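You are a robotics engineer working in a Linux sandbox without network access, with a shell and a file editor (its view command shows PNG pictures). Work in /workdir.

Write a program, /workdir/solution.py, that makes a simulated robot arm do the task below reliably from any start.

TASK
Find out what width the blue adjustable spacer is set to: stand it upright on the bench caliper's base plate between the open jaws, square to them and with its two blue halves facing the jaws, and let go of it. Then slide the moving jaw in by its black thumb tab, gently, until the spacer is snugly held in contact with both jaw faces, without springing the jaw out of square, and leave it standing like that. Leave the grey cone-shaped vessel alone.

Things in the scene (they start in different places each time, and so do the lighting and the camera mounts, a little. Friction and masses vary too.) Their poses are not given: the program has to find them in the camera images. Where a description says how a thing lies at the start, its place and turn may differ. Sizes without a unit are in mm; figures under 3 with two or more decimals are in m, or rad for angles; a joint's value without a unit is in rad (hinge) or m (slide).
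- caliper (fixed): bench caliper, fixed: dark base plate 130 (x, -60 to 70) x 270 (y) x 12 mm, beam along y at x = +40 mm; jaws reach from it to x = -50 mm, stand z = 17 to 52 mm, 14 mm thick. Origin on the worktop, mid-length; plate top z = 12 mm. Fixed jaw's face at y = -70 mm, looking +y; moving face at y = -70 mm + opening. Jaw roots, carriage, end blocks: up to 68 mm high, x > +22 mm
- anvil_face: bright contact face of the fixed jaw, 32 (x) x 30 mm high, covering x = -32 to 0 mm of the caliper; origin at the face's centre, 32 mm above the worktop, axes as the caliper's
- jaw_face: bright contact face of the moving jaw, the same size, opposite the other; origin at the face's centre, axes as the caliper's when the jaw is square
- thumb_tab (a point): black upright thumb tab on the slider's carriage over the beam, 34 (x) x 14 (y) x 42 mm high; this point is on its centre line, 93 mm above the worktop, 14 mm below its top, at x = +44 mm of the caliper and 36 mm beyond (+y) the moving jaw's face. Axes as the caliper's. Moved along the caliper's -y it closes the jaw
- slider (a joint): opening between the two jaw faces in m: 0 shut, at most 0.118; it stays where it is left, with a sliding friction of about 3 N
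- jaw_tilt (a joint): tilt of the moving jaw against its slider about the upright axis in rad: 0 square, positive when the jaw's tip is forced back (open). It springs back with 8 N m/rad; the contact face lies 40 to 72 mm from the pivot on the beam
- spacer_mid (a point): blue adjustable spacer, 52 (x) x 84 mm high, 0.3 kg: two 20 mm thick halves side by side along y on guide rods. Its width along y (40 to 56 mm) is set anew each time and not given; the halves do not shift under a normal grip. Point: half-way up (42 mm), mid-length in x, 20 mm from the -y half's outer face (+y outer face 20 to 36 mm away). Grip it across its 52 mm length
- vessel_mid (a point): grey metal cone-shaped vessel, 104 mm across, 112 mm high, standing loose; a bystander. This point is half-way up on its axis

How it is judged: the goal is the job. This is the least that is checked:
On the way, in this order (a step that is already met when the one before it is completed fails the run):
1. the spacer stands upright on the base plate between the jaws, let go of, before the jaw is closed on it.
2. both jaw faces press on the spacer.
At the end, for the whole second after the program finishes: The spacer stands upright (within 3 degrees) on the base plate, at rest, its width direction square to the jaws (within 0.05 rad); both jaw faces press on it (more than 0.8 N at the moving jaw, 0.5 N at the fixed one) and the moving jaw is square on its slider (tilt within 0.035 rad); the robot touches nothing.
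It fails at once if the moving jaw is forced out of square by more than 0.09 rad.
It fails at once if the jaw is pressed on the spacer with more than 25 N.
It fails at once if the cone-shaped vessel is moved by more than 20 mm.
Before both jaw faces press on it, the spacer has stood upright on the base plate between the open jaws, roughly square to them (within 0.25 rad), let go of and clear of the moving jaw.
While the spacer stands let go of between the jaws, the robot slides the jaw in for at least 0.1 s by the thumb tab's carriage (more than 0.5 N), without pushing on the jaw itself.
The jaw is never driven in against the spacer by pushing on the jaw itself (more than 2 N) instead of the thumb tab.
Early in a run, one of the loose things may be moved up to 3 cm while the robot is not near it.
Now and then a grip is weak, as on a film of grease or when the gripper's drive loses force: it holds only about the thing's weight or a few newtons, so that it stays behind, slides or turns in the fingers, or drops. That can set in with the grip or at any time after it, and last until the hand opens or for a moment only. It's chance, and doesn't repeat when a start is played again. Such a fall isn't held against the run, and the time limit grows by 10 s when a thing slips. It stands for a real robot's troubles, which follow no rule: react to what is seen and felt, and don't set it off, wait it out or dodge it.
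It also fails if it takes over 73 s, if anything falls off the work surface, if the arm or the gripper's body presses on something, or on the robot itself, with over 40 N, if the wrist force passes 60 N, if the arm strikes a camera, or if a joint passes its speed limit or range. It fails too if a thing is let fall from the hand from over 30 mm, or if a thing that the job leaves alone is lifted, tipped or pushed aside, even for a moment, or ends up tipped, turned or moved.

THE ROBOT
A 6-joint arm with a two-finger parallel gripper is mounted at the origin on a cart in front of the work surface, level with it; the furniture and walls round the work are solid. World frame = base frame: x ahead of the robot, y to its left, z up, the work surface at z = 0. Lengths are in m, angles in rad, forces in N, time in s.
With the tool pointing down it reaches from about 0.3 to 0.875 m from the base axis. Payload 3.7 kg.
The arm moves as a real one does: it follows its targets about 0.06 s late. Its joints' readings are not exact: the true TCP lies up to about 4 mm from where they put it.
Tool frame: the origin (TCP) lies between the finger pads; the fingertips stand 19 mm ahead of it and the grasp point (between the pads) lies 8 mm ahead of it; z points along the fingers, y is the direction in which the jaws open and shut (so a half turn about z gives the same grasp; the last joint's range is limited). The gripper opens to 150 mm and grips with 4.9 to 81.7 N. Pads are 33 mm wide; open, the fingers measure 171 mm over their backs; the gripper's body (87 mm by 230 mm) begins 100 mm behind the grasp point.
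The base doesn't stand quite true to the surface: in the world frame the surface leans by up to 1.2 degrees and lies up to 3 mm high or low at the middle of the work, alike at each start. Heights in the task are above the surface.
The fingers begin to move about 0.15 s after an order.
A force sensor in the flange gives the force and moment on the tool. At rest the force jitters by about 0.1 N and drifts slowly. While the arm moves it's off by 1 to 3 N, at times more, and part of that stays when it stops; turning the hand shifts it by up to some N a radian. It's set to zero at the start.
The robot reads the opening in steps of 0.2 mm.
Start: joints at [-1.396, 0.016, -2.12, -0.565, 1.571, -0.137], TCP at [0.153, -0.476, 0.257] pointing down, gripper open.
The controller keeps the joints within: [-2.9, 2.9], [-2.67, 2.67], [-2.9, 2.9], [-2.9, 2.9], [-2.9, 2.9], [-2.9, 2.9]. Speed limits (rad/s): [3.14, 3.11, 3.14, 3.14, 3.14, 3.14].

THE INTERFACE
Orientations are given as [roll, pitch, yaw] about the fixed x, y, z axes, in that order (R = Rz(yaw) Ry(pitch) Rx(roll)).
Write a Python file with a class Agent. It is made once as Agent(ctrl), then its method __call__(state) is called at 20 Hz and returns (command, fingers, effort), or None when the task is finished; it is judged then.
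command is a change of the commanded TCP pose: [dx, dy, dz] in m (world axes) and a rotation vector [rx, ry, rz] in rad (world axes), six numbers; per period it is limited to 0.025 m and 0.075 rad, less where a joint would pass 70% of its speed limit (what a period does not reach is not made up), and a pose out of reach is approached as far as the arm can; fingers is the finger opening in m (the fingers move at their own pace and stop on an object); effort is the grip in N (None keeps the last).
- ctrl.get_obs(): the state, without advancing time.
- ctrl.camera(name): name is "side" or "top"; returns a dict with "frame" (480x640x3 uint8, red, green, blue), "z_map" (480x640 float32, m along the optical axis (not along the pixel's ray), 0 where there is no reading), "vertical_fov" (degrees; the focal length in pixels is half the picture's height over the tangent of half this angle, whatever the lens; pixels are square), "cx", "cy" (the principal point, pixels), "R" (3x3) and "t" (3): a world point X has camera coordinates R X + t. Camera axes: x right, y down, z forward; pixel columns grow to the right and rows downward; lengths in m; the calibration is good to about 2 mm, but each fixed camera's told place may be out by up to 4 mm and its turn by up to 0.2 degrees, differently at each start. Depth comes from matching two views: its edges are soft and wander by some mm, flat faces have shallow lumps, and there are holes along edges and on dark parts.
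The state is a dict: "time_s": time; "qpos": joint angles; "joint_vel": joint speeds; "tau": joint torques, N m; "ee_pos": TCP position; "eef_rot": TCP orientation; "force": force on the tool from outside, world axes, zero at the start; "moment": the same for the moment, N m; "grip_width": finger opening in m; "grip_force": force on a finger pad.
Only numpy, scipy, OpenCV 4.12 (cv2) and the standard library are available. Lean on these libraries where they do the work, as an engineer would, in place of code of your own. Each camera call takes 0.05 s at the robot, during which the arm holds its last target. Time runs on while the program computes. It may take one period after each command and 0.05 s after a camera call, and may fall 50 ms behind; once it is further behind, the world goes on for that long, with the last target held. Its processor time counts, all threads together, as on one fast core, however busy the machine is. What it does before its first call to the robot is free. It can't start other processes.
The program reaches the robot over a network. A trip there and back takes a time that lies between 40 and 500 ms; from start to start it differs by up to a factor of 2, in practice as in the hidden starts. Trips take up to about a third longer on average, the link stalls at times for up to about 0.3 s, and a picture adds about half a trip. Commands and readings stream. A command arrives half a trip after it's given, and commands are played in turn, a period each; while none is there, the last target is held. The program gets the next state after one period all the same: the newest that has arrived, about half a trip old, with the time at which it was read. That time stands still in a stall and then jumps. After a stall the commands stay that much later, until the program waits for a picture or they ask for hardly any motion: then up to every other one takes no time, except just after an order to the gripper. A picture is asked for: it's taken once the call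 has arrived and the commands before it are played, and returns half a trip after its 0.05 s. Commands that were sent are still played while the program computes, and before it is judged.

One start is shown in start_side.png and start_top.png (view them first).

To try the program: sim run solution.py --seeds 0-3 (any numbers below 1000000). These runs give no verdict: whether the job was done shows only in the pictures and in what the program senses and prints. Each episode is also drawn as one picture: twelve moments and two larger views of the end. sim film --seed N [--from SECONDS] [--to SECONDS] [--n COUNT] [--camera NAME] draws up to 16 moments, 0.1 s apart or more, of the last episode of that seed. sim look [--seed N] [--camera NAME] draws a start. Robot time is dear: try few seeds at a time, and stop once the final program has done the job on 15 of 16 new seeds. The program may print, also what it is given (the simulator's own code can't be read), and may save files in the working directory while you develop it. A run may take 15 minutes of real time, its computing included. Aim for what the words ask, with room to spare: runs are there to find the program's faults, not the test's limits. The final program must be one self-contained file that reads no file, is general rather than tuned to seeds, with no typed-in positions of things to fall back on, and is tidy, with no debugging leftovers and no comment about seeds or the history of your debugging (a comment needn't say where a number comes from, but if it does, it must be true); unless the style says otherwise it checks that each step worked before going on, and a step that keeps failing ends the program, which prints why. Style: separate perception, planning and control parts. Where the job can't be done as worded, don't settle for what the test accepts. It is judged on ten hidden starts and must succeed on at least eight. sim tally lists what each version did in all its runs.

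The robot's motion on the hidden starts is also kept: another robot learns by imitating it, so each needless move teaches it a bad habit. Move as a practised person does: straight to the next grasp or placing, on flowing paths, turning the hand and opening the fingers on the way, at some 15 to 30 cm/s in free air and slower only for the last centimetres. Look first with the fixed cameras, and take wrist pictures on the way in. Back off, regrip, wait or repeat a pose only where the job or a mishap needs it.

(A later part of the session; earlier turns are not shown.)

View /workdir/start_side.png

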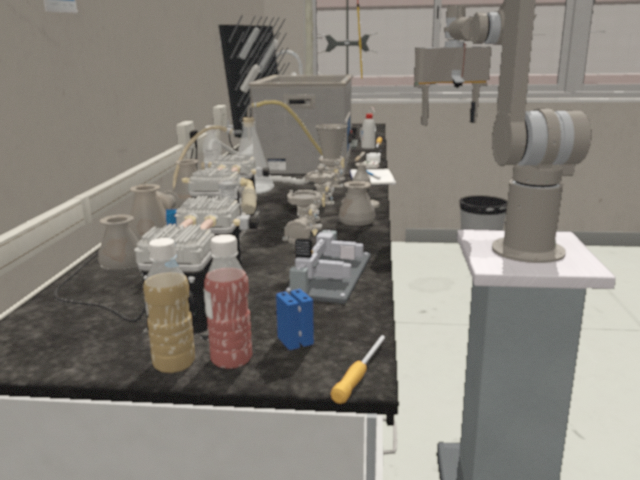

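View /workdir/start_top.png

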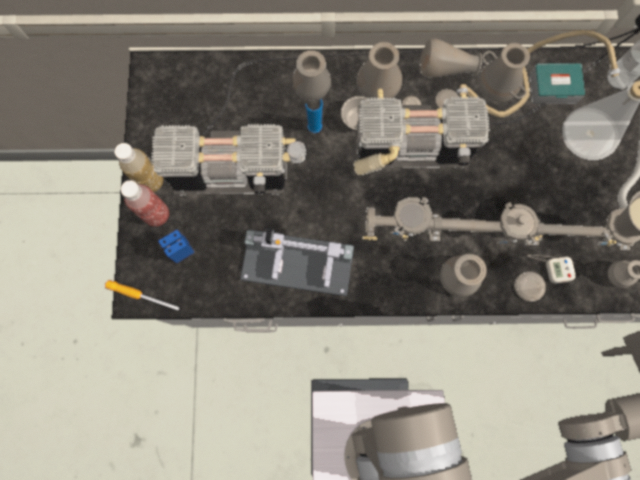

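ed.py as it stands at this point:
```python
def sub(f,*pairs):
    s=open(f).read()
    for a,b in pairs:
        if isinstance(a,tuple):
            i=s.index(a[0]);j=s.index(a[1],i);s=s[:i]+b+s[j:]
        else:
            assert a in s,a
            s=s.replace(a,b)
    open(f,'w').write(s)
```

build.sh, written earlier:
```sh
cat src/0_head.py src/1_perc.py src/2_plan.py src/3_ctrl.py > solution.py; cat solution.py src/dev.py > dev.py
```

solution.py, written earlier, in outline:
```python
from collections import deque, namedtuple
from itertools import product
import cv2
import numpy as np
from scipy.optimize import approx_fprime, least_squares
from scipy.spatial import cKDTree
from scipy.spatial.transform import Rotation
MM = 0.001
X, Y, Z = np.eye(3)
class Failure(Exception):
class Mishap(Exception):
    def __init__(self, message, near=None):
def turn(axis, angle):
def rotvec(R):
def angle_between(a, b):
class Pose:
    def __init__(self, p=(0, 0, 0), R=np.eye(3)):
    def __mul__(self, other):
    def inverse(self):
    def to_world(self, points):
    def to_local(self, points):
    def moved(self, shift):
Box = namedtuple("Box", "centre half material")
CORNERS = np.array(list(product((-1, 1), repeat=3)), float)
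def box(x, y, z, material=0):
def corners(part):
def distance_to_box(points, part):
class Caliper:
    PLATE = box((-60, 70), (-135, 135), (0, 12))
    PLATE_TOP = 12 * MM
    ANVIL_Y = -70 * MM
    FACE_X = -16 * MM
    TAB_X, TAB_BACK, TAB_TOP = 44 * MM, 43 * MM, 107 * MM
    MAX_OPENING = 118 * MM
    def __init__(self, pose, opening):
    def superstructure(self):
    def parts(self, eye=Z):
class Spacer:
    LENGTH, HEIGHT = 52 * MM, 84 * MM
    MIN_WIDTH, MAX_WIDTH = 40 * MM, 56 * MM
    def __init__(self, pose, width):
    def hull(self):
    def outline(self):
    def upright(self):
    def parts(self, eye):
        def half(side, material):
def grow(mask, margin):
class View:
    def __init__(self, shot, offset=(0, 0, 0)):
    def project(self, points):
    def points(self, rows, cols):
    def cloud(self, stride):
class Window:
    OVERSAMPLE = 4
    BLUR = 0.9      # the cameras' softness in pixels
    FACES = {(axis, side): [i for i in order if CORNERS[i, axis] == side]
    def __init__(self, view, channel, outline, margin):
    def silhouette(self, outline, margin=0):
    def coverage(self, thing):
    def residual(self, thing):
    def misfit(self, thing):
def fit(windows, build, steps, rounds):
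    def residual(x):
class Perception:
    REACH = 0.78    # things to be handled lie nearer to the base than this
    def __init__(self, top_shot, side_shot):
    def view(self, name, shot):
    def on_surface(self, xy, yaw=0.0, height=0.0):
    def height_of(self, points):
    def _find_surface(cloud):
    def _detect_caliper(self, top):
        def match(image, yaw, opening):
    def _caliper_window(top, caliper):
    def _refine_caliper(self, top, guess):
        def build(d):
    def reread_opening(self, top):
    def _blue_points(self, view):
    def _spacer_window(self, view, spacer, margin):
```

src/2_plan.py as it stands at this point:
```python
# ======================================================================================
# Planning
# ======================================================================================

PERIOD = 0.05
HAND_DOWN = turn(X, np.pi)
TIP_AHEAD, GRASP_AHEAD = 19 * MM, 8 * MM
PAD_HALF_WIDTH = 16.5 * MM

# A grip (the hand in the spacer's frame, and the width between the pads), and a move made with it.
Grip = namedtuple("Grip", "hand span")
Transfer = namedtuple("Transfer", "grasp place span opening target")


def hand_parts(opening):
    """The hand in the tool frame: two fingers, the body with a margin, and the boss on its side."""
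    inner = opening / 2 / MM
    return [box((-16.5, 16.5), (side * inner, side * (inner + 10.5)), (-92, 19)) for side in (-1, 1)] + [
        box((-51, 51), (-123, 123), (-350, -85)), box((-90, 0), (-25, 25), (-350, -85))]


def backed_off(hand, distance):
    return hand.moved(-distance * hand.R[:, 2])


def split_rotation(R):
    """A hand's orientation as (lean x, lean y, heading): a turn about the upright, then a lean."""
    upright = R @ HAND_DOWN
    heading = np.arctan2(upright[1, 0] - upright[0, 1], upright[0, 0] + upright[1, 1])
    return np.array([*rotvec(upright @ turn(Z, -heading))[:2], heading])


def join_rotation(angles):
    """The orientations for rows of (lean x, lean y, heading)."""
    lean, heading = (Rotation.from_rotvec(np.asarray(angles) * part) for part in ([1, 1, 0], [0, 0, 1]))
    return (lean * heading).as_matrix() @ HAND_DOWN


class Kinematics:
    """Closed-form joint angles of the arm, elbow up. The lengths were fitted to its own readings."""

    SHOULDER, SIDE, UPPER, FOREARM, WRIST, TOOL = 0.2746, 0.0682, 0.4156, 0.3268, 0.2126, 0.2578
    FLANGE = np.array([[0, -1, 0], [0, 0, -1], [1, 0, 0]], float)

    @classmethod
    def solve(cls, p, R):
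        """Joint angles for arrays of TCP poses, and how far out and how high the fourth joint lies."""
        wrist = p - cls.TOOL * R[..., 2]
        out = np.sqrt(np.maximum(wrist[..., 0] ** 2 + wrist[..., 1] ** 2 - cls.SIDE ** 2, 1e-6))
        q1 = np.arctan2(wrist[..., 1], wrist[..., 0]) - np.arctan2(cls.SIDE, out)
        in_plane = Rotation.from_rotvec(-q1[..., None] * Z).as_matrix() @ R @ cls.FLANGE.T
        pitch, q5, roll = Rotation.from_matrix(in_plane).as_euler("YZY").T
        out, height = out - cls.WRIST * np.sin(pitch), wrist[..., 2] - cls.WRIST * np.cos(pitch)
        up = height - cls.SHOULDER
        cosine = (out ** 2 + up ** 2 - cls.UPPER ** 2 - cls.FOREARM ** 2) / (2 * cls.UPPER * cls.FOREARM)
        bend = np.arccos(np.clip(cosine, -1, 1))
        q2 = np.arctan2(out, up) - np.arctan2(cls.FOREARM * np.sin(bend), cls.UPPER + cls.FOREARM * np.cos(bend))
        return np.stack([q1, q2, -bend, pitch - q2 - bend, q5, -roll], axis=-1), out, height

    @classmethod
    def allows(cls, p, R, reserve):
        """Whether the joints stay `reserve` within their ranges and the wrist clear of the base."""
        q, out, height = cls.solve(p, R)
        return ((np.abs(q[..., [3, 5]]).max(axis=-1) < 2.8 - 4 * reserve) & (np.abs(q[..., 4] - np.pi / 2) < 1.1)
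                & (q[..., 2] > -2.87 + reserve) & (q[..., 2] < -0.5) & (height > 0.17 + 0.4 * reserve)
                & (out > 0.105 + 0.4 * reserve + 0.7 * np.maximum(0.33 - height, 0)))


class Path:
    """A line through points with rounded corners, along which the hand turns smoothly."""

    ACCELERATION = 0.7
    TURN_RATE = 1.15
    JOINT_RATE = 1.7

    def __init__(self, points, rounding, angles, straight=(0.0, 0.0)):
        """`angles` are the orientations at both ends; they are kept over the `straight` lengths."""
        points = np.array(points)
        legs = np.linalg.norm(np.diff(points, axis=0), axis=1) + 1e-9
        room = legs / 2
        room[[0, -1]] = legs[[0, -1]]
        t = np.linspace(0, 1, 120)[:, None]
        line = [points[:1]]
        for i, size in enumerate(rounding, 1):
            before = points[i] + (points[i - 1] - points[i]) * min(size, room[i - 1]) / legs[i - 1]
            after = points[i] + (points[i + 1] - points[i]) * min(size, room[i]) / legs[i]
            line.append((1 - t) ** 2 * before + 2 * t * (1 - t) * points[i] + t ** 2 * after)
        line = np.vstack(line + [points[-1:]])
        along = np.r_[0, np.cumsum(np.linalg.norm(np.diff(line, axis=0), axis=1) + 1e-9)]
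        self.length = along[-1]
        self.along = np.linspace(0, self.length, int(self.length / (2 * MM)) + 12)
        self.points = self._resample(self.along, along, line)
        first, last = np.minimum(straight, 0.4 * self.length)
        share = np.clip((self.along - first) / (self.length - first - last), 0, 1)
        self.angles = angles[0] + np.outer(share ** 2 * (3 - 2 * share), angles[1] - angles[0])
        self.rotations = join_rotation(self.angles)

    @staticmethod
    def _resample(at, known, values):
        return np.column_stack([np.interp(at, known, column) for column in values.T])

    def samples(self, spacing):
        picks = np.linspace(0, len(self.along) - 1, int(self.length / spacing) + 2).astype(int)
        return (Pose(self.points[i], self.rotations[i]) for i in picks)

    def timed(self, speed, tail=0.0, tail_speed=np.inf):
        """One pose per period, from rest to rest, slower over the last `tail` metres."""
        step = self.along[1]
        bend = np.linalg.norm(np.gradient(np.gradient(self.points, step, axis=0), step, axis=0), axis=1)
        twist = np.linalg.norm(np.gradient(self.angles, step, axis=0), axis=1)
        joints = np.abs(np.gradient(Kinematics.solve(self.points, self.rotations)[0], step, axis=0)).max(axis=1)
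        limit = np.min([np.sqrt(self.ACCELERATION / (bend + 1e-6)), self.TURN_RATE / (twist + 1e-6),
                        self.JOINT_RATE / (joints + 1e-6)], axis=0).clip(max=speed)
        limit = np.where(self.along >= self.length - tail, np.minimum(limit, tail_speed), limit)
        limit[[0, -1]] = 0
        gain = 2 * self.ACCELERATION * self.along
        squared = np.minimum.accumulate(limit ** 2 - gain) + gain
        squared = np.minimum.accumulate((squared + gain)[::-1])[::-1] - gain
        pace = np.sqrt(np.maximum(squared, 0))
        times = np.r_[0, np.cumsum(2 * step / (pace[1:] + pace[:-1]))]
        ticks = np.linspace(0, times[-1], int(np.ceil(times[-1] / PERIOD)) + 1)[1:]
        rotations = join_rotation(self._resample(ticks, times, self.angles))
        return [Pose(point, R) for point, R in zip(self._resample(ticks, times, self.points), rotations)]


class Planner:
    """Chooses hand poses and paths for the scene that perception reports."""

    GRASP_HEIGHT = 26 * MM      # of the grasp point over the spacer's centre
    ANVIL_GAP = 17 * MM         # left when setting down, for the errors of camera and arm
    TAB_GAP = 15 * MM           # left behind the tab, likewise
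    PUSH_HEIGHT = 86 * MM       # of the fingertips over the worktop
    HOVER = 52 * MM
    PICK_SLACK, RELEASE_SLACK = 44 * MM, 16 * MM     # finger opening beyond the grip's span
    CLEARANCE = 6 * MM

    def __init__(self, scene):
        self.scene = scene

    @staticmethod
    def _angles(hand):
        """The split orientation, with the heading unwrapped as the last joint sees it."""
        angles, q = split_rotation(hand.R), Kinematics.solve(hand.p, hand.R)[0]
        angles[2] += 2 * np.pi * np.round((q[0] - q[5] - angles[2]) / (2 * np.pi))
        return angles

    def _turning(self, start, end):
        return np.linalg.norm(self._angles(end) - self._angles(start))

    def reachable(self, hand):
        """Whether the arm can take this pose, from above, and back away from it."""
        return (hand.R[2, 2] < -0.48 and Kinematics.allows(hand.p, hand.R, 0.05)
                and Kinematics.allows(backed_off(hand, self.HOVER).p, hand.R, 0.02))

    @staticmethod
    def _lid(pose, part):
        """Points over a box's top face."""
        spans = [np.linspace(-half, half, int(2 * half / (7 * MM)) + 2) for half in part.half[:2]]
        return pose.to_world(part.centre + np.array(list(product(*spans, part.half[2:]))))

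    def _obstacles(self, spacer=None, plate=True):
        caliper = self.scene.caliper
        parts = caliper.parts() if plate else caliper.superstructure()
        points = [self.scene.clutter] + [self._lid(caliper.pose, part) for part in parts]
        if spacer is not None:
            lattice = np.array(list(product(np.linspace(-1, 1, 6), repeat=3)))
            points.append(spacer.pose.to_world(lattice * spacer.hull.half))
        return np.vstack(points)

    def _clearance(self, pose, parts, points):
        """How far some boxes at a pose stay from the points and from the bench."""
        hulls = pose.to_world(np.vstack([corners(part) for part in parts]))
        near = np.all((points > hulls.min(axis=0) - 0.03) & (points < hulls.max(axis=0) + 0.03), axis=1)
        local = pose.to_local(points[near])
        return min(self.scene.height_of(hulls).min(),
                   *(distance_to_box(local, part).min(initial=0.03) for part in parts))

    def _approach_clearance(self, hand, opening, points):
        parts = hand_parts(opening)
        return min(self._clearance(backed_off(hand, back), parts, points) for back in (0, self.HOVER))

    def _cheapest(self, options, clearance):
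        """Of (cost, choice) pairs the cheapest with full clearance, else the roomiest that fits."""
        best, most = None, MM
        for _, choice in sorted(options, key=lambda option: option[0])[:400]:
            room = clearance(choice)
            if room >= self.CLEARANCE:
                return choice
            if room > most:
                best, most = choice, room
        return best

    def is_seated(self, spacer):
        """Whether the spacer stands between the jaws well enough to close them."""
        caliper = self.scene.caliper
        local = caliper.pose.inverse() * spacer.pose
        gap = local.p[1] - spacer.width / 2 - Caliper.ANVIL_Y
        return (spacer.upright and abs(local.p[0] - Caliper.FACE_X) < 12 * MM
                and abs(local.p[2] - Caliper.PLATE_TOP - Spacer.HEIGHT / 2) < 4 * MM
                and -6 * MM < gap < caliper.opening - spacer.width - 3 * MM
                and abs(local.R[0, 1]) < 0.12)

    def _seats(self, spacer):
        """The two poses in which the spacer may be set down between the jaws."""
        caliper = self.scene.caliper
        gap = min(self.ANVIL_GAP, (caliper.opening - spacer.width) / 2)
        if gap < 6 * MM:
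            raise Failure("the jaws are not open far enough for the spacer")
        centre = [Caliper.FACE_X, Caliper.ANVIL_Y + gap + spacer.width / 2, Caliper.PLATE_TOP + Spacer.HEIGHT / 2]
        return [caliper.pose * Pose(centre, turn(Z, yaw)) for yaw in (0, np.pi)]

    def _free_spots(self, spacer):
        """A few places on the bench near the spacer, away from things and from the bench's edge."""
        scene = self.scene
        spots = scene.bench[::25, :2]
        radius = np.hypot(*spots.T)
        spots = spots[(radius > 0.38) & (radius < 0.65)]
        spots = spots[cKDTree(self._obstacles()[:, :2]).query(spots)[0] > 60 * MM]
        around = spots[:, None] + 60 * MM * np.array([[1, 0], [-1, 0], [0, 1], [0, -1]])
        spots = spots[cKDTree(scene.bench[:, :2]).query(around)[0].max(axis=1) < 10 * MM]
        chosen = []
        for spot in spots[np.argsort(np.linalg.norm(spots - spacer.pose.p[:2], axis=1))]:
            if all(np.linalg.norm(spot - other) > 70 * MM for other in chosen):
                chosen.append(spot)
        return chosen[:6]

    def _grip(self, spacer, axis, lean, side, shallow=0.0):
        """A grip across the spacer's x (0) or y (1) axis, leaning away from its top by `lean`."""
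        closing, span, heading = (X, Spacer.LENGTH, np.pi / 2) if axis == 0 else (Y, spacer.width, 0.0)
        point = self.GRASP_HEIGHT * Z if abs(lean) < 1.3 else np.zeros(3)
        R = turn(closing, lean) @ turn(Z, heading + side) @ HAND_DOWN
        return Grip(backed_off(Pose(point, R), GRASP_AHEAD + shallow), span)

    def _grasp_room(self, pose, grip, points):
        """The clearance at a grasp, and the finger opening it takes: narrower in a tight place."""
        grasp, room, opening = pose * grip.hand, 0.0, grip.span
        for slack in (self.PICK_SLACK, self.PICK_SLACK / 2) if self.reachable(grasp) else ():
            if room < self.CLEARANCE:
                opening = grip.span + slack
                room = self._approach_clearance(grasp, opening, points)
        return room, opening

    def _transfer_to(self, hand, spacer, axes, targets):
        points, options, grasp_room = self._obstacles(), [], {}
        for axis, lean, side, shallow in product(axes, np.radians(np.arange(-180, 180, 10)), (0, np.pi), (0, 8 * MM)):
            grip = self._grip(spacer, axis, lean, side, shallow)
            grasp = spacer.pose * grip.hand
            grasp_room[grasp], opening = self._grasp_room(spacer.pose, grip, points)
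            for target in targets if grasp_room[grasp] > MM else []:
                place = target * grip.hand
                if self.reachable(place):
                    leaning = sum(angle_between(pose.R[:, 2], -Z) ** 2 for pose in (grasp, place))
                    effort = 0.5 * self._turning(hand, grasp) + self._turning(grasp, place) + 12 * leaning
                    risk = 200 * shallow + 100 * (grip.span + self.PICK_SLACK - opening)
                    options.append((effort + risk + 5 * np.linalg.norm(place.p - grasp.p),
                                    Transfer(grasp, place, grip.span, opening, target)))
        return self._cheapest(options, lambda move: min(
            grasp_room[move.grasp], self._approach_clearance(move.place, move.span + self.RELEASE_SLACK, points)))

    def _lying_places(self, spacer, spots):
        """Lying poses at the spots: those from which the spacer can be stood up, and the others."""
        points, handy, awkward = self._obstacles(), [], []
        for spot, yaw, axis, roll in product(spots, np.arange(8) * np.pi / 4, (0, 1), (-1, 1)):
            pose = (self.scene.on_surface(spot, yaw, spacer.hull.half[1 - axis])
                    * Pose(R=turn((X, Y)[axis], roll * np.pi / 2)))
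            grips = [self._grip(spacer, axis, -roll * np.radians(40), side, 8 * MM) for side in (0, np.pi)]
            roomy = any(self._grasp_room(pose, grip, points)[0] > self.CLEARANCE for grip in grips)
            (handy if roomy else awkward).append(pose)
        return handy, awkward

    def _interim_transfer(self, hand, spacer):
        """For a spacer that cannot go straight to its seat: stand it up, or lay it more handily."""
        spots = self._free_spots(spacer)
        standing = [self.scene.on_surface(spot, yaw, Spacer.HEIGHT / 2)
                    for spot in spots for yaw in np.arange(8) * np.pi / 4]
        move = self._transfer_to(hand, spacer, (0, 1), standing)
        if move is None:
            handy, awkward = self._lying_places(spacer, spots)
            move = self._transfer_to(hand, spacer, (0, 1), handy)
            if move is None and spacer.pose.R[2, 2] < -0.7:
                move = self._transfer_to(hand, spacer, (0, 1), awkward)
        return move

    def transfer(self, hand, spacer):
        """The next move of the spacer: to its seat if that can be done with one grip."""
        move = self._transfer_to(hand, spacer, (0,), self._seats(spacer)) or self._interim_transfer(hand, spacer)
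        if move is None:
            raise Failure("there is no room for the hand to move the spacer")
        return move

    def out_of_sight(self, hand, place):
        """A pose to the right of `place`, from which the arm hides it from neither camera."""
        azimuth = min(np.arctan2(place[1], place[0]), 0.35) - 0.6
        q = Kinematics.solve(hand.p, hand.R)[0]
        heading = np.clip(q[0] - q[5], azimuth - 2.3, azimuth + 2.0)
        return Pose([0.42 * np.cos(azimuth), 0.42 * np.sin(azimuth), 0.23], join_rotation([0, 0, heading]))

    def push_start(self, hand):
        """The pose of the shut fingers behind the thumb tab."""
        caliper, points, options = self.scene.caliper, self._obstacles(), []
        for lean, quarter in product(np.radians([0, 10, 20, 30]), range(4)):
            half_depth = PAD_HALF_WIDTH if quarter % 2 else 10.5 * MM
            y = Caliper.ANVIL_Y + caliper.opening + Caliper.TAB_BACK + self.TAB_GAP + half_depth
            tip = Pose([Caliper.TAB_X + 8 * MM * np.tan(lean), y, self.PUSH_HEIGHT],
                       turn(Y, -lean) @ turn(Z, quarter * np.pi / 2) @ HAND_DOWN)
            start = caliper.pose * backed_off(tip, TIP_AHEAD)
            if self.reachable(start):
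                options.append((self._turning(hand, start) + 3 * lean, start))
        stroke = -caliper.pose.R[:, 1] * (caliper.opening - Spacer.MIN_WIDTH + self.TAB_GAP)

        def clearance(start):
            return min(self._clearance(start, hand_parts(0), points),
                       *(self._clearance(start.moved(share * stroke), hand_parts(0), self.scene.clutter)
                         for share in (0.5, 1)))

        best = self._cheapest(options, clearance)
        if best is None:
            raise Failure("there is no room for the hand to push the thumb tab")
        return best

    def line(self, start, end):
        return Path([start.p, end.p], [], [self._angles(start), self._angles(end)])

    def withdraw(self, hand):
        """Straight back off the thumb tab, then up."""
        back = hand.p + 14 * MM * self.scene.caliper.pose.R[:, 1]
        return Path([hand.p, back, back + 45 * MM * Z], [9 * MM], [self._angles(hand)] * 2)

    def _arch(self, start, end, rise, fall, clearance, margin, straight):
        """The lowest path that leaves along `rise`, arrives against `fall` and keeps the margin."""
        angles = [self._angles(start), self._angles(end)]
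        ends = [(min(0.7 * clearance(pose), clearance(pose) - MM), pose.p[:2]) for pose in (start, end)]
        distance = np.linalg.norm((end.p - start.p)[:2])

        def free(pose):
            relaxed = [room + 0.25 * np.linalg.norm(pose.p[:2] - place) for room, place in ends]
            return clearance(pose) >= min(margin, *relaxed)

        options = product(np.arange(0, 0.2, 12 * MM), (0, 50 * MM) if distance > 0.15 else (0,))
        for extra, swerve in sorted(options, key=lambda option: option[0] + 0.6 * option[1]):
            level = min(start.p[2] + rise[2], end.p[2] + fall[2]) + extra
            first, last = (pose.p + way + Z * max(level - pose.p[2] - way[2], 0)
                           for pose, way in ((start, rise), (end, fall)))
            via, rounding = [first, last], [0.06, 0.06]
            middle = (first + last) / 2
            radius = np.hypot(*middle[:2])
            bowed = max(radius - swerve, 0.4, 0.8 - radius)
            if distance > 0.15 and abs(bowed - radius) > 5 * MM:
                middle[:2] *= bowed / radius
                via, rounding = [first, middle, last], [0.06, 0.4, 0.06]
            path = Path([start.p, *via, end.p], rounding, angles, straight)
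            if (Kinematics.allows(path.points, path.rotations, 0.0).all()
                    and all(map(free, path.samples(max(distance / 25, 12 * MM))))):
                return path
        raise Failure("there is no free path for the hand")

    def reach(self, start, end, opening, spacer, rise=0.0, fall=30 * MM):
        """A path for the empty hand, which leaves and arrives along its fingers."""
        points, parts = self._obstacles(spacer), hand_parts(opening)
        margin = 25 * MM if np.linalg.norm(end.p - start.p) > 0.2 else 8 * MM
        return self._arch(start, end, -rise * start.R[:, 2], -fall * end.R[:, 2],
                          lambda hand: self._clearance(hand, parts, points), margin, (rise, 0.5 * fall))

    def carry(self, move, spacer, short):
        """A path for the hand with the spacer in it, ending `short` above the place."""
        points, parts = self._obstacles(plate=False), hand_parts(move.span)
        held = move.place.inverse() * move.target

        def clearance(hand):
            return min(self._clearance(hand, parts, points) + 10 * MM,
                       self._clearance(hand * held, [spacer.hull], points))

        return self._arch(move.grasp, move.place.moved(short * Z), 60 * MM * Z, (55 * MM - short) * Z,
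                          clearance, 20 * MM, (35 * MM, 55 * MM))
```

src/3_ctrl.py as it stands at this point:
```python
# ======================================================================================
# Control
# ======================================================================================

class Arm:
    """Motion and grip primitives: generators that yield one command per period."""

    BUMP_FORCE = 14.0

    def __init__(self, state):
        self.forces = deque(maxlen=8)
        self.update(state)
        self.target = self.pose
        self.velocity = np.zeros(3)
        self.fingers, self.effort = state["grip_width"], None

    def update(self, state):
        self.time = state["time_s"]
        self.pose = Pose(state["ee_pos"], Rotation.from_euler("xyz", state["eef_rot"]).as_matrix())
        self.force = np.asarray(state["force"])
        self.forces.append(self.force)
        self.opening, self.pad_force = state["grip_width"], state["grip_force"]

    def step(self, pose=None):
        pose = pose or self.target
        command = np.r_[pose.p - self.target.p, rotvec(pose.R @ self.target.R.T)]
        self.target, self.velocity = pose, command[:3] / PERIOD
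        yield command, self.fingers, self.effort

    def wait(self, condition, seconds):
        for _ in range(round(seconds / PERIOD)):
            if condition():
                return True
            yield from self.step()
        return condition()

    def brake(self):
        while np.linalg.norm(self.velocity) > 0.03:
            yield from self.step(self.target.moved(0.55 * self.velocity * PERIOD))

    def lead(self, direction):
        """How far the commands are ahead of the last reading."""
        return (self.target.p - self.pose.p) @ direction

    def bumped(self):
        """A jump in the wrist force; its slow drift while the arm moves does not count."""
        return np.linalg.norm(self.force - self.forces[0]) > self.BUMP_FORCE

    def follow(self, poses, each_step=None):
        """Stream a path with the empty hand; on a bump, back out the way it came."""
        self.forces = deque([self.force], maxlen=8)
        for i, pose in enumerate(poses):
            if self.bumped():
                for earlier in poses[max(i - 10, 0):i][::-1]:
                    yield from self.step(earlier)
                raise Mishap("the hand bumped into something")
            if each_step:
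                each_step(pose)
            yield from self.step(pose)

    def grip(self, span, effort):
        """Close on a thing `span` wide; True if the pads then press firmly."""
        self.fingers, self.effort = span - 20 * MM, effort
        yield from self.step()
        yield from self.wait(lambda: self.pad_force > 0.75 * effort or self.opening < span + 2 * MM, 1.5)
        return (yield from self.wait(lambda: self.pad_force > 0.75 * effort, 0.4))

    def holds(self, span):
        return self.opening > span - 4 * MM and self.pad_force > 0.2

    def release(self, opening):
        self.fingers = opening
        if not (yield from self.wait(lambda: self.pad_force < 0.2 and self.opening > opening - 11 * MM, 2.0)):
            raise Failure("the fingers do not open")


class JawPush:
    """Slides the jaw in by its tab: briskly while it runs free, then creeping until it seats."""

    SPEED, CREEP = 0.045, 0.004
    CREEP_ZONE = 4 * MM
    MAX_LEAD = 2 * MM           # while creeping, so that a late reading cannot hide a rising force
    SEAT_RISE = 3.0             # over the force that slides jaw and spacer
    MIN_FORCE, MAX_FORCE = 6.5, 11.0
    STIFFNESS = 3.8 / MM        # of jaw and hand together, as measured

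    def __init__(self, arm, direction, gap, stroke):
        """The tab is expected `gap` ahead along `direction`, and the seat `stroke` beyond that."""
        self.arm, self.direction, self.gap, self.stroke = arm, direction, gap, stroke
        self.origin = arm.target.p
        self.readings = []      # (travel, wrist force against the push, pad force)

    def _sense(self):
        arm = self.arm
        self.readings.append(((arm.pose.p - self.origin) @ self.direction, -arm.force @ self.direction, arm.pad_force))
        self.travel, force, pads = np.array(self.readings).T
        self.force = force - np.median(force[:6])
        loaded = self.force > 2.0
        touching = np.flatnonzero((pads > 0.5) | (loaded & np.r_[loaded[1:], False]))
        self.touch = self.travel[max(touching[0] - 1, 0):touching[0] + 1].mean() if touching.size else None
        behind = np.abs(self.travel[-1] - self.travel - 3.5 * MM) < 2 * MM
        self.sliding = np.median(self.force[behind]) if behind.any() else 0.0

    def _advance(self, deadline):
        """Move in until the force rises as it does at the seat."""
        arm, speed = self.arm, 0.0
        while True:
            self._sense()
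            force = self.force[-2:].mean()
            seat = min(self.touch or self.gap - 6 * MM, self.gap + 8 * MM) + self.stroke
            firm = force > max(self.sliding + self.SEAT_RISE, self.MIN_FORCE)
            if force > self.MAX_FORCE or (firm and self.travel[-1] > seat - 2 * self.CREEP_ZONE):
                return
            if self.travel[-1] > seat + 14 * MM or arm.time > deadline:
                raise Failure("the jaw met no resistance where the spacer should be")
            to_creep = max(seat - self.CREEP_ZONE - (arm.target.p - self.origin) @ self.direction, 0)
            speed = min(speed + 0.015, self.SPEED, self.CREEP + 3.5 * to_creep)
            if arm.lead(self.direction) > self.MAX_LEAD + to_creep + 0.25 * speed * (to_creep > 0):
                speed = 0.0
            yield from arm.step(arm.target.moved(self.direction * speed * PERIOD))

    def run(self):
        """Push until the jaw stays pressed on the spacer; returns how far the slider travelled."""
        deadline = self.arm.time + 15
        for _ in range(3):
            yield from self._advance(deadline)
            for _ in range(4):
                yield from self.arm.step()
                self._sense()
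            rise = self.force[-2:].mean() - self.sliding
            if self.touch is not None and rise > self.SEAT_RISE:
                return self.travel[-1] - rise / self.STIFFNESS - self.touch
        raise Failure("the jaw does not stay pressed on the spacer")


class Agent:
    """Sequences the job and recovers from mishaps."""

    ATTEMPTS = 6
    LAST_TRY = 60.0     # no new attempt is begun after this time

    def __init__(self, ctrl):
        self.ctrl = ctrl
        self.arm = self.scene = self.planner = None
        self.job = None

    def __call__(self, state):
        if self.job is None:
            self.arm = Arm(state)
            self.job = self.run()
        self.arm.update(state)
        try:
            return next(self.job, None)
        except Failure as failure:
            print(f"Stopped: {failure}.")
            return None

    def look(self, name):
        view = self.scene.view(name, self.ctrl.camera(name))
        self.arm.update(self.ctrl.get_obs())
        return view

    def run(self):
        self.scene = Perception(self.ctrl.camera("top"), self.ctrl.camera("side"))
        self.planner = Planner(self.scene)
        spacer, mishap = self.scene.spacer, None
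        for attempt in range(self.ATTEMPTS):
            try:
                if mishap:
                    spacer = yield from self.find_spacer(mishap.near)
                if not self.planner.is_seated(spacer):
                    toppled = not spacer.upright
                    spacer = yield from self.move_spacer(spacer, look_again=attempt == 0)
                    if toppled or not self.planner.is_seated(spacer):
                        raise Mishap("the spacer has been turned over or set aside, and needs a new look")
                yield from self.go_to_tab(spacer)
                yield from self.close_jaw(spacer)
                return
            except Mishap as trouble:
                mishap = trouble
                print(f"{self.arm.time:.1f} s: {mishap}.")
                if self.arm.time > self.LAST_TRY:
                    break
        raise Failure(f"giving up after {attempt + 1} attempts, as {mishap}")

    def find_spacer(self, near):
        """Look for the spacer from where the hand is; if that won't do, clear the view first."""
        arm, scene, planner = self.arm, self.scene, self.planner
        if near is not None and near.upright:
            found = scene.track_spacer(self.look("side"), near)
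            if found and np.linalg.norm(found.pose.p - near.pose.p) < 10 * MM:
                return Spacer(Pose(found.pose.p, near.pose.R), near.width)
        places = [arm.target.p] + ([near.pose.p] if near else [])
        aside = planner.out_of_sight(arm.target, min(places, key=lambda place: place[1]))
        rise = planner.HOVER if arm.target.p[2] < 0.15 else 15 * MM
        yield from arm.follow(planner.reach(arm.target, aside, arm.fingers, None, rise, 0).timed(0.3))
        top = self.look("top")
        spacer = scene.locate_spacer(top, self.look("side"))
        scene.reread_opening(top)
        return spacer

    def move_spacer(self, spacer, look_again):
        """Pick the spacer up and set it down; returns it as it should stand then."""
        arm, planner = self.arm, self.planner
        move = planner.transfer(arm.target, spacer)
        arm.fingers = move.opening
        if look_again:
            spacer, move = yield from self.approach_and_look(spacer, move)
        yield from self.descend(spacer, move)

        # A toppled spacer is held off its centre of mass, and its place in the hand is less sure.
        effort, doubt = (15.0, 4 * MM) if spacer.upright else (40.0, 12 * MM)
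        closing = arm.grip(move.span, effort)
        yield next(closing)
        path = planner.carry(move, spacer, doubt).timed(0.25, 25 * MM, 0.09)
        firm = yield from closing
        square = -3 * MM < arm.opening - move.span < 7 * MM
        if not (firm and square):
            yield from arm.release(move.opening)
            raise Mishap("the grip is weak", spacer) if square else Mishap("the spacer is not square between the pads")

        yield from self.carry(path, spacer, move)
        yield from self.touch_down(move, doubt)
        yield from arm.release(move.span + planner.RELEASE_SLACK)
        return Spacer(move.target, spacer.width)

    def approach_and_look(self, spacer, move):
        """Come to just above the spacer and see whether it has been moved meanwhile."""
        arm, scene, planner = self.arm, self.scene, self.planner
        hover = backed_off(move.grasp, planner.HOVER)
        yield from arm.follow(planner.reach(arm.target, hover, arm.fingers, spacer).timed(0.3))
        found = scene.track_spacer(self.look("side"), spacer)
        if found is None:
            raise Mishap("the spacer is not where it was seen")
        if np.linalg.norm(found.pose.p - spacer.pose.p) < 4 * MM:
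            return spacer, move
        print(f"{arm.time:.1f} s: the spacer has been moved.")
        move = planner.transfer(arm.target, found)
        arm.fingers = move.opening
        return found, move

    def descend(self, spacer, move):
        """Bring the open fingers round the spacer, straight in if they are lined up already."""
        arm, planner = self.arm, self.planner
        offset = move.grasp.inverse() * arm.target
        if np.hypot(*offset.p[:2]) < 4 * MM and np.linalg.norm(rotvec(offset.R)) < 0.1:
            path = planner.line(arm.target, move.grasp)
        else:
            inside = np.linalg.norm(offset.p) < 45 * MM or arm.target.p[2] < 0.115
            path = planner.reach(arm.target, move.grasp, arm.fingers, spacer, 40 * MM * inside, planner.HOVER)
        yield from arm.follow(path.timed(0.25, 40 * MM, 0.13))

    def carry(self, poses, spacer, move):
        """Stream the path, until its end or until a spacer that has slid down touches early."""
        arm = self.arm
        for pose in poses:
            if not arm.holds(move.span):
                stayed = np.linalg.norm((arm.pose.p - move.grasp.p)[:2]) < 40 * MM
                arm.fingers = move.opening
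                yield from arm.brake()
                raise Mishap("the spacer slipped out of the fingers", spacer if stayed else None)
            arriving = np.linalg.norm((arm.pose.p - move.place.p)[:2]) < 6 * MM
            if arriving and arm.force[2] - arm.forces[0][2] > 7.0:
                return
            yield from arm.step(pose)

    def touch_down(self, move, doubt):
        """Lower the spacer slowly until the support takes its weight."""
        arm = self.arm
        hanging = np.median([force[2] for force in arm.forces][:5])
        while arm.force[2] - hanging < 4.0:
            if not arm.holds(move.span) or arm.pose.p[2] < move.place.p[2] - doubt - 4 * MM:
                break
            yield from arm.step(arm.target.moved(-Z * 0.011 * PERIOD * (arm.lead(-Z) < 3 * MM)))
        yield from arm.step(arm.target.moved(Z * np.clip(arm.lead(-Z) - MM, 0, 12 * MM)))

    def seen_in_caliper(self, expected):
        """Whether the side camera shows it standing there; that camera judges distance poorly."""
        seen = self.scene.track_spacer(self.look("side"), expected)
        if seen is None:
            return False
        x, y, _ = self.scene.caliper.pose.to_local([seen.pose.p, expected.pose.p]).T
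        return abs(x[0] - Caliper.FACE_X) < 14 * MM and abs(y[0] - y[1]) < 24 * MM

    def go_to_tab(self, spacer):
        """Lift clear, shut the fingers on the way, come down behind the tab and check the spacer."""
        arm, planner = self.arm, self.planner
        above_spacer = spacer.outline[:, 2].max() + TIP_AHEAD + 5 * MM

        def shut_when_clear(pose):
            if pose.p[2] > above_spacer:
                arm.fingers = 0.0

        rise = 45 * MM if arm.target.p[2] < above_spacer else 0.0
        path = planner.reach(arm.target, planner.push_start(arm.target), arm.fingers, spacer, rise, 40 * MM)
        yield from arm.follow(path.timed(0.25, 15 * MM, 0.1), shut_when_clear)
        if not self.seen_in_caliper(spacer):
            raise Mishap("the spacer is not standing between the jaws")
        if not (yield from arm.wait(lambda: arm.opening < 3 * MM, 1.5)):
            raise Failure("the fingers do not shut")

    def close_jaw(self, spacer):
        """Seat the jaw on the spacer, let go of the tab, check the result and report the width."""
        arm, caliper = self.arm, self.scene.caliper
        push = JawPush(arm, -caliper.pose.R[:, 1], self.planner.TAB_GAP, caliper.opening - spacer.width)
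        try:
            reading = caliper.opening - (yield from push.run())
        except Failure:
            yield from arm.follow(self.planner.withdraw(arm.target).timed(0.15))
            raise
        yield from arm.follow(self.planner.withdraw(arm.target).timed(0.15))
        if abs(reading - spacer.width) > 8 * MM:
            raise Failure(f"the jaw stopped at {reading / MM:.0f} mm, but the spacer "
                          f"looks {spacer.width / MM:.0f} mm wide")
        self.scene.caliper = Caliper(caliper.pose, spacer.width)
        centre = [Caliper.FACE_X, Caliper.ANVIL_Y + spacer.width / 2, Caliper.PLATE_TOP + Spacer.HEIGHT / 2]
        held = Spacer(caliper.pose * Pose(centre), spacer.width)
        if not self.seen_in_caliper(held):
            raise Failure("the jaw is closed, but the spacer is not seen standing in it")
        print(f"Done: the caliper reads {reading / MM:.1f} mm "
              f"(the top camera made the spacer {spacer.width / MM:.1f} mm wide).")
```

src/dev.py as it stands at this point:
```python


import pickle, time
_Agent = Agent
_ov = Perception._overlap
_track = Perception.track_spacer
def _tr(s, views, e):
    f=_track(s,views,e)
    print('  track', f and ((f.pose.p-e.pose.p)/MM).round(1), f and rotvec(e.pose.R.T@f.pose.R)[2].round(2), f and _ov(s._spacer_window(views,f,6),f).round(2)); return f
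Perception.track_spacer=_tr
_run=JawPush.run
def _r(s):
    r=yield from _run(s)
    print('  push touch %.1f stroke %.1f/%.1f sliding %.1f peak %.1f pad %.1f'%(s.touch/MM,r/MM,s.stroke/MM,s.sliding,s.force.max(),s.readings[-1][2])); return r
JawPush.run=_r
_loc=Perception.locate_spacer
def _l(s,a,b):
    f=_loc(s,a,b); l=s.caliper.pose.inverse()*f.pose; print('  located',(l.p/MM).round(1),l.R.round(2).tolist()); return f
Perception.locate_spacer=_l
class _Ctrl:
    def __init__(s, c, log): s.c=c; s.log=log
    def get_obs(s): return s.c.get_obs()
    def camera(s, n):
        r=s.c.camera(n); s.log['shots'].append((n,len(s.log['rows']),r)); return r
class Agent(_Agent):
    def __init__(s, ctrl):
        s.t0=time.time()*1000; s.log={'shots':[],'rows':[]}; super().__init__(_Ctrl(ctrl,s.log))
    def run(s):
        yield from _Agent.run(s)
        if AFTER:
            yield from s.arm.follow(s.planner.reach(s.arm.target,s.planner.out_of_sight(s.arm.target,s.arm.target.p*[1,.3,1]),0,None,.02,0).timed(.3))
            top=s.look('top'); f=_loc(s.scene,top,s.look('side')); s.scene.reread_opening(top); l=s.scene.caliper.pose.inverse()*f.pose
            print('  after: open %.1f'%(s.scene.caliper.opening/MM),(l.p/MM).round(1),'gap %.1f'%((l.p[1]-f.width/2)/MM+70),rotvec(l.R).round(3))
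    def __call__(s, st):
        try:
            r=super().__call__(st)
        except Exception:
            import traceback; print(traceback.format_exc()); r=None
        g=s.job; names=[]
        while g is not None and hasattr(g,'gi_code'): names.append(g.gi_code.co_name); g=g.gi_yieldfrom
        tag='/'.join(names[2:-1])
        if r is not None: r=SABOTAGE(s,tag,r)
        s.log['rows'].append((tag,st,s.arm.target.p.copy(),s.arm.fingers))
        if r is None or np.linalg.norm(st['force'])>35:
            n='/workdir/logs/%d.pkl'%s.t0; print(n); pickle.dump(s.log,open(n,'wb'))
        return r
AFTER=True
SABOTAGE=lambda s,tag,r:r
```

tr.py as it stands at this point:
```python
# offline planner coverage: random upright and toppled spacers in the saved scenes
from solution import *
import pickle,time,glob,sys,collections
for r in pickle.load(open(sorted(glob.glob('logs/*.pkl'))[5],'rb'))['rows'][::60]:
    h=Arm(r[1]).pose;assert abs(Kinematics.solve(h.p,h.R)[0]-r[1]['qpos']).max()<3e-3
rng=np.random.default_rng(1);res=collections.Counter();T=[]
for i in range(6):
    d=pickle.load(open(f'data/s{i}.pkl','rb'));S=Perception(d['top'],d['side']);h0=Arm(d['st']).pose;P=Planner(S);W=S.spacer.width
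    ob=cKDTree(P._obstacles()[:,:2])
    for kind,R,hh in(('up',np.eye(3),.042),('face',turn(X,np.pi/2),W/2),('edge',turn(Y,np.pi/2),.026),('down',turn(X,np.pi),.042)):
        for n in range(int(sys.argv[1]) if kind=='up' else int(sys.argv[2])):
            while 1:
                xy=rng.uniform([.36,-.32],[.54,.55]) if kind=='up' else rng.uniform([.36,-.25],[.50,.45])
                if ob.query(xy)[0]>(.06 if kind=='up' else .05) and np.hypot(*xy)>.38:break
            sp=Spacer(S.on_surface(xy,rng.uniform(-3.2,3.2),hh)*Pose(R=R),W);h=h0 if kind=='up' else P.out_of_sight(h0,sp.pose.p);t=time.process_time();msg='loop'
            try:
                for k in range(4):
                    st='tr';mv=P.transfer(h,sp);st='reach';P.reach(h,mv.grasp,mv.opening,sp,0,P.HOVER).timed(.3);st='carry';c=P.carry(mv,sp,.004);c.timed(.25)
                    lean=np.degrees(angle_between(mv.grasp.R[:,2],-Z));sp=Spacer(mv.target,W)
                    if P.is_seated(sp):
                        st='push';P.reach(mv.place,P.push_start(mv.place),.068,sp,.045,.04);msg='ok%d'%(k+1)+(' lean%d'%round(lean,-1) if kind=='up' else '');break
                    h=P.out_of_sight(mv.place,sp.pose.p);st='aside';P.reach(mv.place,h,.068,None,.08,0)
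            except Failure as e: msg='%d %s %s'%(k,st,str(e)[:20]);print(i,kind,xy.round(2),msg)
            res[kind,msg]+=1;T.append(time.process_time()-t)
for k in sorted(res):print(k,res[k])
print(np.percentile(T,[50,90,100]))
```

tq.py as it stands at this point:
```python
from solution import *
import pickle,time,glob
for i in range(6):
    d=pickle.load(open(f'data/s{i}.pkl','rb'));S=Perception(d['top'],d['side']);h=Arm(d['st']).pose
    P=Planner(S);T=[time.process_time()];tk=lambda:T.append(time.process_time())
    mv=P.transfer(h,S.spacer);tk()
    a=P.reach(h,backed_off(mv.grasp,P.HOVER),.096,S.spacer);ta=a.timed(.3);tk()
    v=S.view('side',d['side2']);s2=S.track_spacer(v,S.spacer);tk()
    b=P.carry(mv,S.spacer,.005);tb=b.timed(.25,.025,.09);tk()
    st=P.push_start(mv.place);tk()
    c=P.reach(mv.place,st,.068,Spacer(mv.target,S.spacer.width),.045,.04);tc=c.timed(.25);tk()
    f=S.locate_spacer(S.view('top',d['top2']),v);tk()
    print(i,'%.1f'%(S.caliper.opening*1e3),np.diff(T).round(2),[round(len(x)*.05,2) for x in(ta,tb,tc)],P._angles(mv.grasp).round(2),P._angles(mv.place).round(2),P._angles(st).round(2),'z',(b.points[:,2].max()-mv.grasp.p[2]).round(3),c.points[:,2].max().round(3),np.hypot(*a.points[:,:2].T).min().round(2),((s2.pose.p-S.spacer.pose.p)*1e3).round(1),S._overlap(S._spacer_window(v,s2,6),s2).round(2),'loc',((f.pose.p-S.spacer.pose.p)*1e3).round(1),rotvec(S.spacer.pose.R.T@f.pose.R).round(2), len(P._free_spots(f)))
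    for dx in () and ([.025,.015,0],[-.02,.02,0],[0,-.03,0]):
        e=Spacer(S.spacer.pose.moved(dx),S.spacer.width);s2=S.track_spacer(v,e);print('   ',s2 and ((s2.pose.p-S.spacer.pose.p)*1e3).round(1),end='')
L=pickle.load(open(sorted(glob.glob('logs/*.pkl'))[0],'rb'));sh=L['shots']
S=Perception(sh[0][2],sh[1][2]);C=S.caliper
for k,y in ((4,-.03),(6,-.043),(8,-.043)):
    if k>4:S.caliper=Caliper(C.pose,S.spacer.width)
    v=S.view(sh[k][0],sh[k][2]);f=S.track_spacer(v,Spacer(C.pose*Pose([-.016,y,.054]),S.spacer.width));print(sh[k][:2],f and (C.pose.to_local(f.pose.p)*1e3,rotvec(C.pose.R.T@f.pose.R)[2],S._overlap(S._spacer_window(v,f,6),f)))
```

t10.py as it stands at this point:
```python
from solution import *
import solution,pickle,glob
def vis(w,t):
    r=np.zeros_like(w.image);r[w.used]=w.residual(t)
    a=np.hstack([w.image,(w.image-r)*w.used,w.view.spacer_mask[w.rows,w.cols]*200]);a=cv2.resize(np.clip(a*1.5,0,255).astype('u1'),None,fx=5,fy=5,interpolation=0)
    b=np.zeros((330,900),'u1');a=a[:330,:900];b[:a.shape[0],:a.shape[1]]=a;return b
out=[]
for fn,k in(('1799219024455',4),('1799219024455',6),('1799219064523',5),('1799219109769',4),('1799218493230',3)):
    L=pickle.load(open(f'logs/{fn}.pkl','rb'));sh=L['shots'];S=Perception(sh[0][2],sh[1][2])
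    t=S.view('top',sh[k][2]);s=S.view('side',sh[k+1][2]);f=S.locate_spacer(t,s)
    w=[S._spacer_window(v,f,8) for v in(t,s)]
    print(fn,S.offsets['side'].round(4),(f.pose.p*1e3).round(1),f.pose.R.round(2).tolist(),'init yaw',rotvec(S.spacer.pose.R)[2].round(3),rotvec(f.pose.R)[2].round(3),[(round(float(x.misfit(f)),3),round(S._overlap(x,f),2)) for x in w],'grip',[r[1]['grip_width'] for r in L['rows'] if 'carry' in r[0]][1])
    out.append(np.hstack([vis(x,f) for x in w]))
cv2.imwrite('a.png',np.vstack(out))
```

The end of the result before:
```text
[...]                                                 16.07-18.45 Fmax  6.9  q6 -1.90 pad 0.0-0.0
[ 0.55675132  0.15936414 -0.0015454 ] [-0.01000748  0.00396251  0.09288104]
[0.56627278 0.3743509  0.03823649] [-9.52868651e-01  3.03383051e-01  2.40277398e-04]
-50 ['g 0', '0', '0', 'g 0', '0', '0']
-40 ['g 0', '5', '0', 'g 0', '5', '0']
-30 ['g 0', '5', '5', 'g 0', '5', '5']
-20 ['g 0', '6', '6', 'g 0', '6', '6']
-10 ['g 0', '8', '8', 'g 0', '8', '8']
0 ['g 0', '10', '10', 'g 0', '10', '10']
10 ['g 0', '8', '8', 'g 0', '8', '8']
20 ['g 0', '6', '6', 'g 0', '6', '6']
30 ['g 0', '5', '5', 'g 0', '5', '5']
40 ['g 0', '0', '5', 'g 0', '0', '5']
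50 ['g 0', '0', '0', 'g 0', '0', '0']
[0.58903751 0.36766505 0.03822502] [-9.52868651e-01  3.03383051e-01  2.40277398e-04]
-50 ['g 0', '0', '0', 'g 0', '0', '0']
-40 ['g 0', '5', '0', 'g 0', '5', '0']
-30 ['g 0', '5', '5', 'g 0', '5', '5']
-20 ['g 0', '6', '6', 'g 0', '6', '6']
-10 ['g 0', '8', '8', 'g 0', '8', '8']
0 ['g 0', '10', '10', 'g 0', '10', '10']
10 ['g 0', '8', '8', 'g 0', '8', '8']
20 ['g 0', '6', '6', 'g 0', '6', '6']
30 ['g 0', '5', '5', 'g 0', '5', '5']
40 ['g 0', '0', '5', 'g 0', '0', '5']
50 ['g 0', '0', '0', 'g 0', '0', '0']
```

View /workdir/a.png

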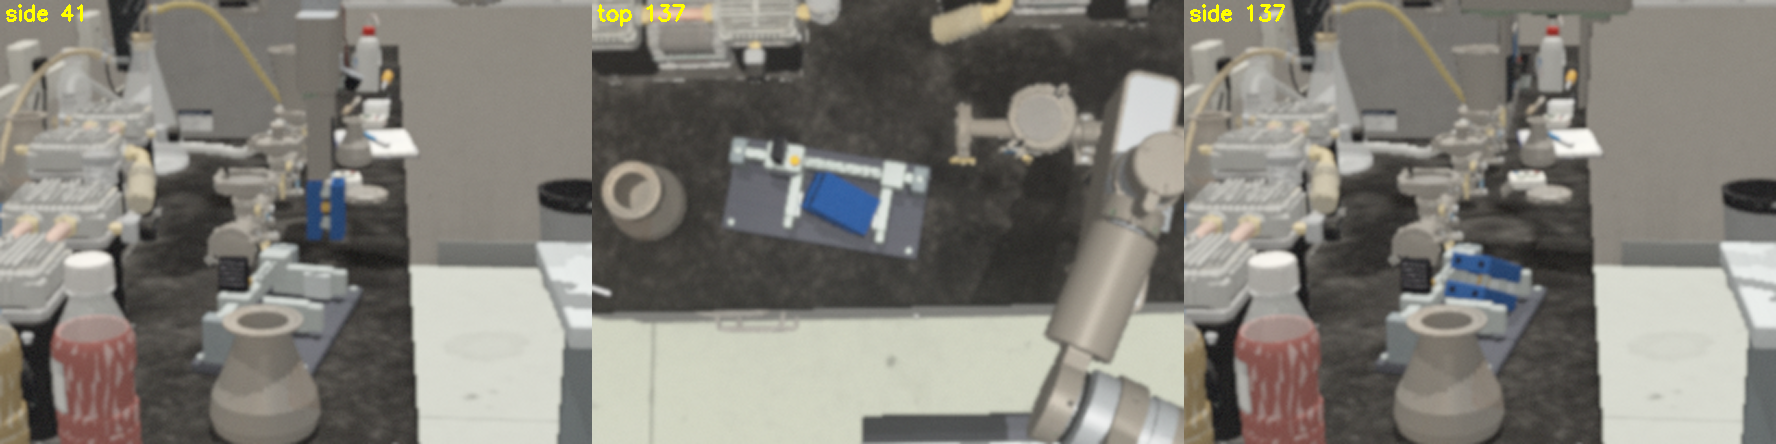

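```bash
cd /workdir; python3 - <<'E'
from ed import sub
sub('src/2_plan.py',
("product(axes, np.radians(np.arange(-180, 180, 10)), (0, np.pi), (0, 8 * MM)):","product(axes, np.radians(np.arange(-180, 180, 10)), (0, np.pi), depths):"),
("        points, options, grasp_room = self._obstacles(), [], {}\n","        points, options, grasp_room = self._obstacles(), [], {}\n        depths = np.array([0, 8] if spacer.upright else [0, 8, spacer.width / 2 / MM - 2]) * MM\n"),
("    def reach(self, start, end, opening, spacer, rise=0.0, fall=30 * MM):\n        \"\"\"A path for the empty hand, which leaves and arrives along its fingers.\"\"\"\n        points, parts = self._obstacles(spacer), hand_parts(opening)\n",
 "    def reach(self, start, end, opening, spacer, fall):\n        \"\"\"A path for the empty hand, which leaves and arrives along its fingers.\"\"\"\n        points, parts = self._obstacles(spacer), hand_parts(opening)\n        rise = self.HOVER if self.scene.height_of(start.p) < 0.12 else 0.0\n"))
sub('src/3_ctrl.py',
(("        spacer, mishap = self.scene.spacer","    def find_spacer"),'''        spacer, mishap = self.scene.spacer, None
        for attempt in range(self.ATTEMPTS):
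            try:
                just_seen = mishap is not None
                if mishap:
                    spacer = yield from self.find_spacer(mishap.near)
                for _ in range(2):      # a cramped spacer is first set aside for a better grip
                    if not self.planner.is_seated(spacer):
                        spacer = yield from self.move_spacer(spacer, just_seen)
                        just_seen = False
                if not self.planner.is_seated(spacer):
                    raise Mishap("the spacer has not reached the caliper yet")
                yield from self.go_to_tab(spacer)
                yield from self.close_jaw(spacer)
                return
            except Mishap as trouble:
                mishap = trouble
                print(f"{self.arm.time:.1f} s: {mishap}.")
                if self.arm.time > self.LAST_TRY:
                    break
        raise Failure(f"giving up after {attempt + 1} attempts, as {mishap}")

'''),
("def move_spacer(self, spacer, look_again)","def move_spacer(self, spacer, just_seen)"),("        if look_again:","        if not just_seen:"),
('''        return Spacer(move.target, spacer.width)
''','''        if not spacer.upright:
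            raise Mishap("the toppled spacer has been set down and needs a new look")
        return Spacer(move.target, spacer.width)
'''),
("        rise = planner.HOVER if arm.target.p[2] < 0.15 else 15 * MM\n",""),("None, rise, 0)","None, 0.0)"),
("arm.fingers, spacer).timed(0.3)","arm.fingers, spacer, 30 * MM).timed(0.3)"),
("            inside = np.linalg.norm(offset.p) < 45 * MM or arm.target.p[2] < 0.115\n",""),("spacer, 40 * MM * inside, planner.HOVER)","spacer, planner.HOVER)"),
("        rise = 45 * MM if arm.target.p[2] < above_spacer else 0.0\n",""),("spacer, rise, 40 * MM)","spacer, 40 * MM)"))
sub('src/dev.py',("0,None,.02,0)","0,None,0)"))
sub('tr.py',("sp,0,P.HOVER","sp,P.HOVER"),("sp,.045,.04","sp,.04"),("None,.08,0","None,0"),("st='tr';mv","st='tr';mv"),("h=P.out_of_sight(mv.place,sp.pose.p);st='aside';","st='aside';h=mv.place\n                    if kind!='up': h=P.out_of_sight(mv.place,sp.pose.p);"),("[.54,.55]","[.60,.55]"))
E
sh build.sh; cat > t15.py <<'E'
from solution import *
import pickle,glob,time
for fn,k in(('1799219109769',4),('1799219590678',3)):
    L=pickle.load(open(f'logs/{fn}.pkl','rb'));sh=L['shots'];S=Perception(sh[0][2],sh[1][2]);P=Planner(S)
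    t=S.view('top',sh[k][2]);f=S.locate_spacer(t,S.view('side',sh[k+1][2]));o=S.caliper.opening;S.reread_opening(t);h=Arm(L['rows'][-1][1]).pose;print(o,S.caliper.opening)
    t0=time.process_time()
    try:
        mv=P.transfer(h,f);print(S.caliper.pose.to_local(mv.grasp.p),mv.grasp.R[:,2],mv.opening,S.caliper.pose.to_local(mv.target.p),time.process_time()-t0);P.reach(h,mv.grasp,mv.opening,f,P.HOVER);print(P.carry(mv,f,.012).points[:,2].max())
    except Failure as e:print(e)
E
export OMP_NUM_THREADS=1; python3 t15.py;  python3 tr.py 40 2
```

```text
0.09320667147304747 0.0951553422765096
[-0.02838129 -0.02319     0.04689049] [-0.00421392 -0.01188198 -0.99992053] 0.07400000000000001 [-0.01149627 -0.29273721  0.02688821] 0.8712050150000001
0.12750999269461288
0.09320667147304747 0.0987242789432929
[0.0032578  0.01551444 0.08231783] [-0.10214578 -0.39435724 -0.91326262] 0.07400000000000001 [-0.016      -0.02610966  0.054     ] 0.13196245199999979
there is no free path for the hand
0 up [0.58 0.42] 0 tr there is no room for
0 up [0.58 0.46] 0 tr there is no room for
0 edge [ 0.39 -0.  ] 0 aside there is no free pat
3 up [0.6 0.2] 0 reach there is no free pat
('down', 'ok2') 5
('down', 'ok3') 7
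('edge', '0 aside there is no free pat') 1
('edge', 'ok2') 5
('edge', 'ok3') 6
('face', 'ok1') 5
('face', 'ok2') 7
('up', '0 reach there is no free pat') 1
('up', '0 tr there is no room for') 2
('up', 'loop') 1
('up', 'ok1 lean0') 207
('up', 'ok1 lean10') 8
('up', 'ok1 lean20') 6
('up', 'ok1 lean30') 3
('up', 'ok1 lean40') 5
('up', 'ok2 lean0') 1
('up', 'ok2 lean10') 3
('up', 'ok2 lean30') 1
('up', 'ok2 lean40') 2
[0.3039447  1.30062526 5.33844219]
```

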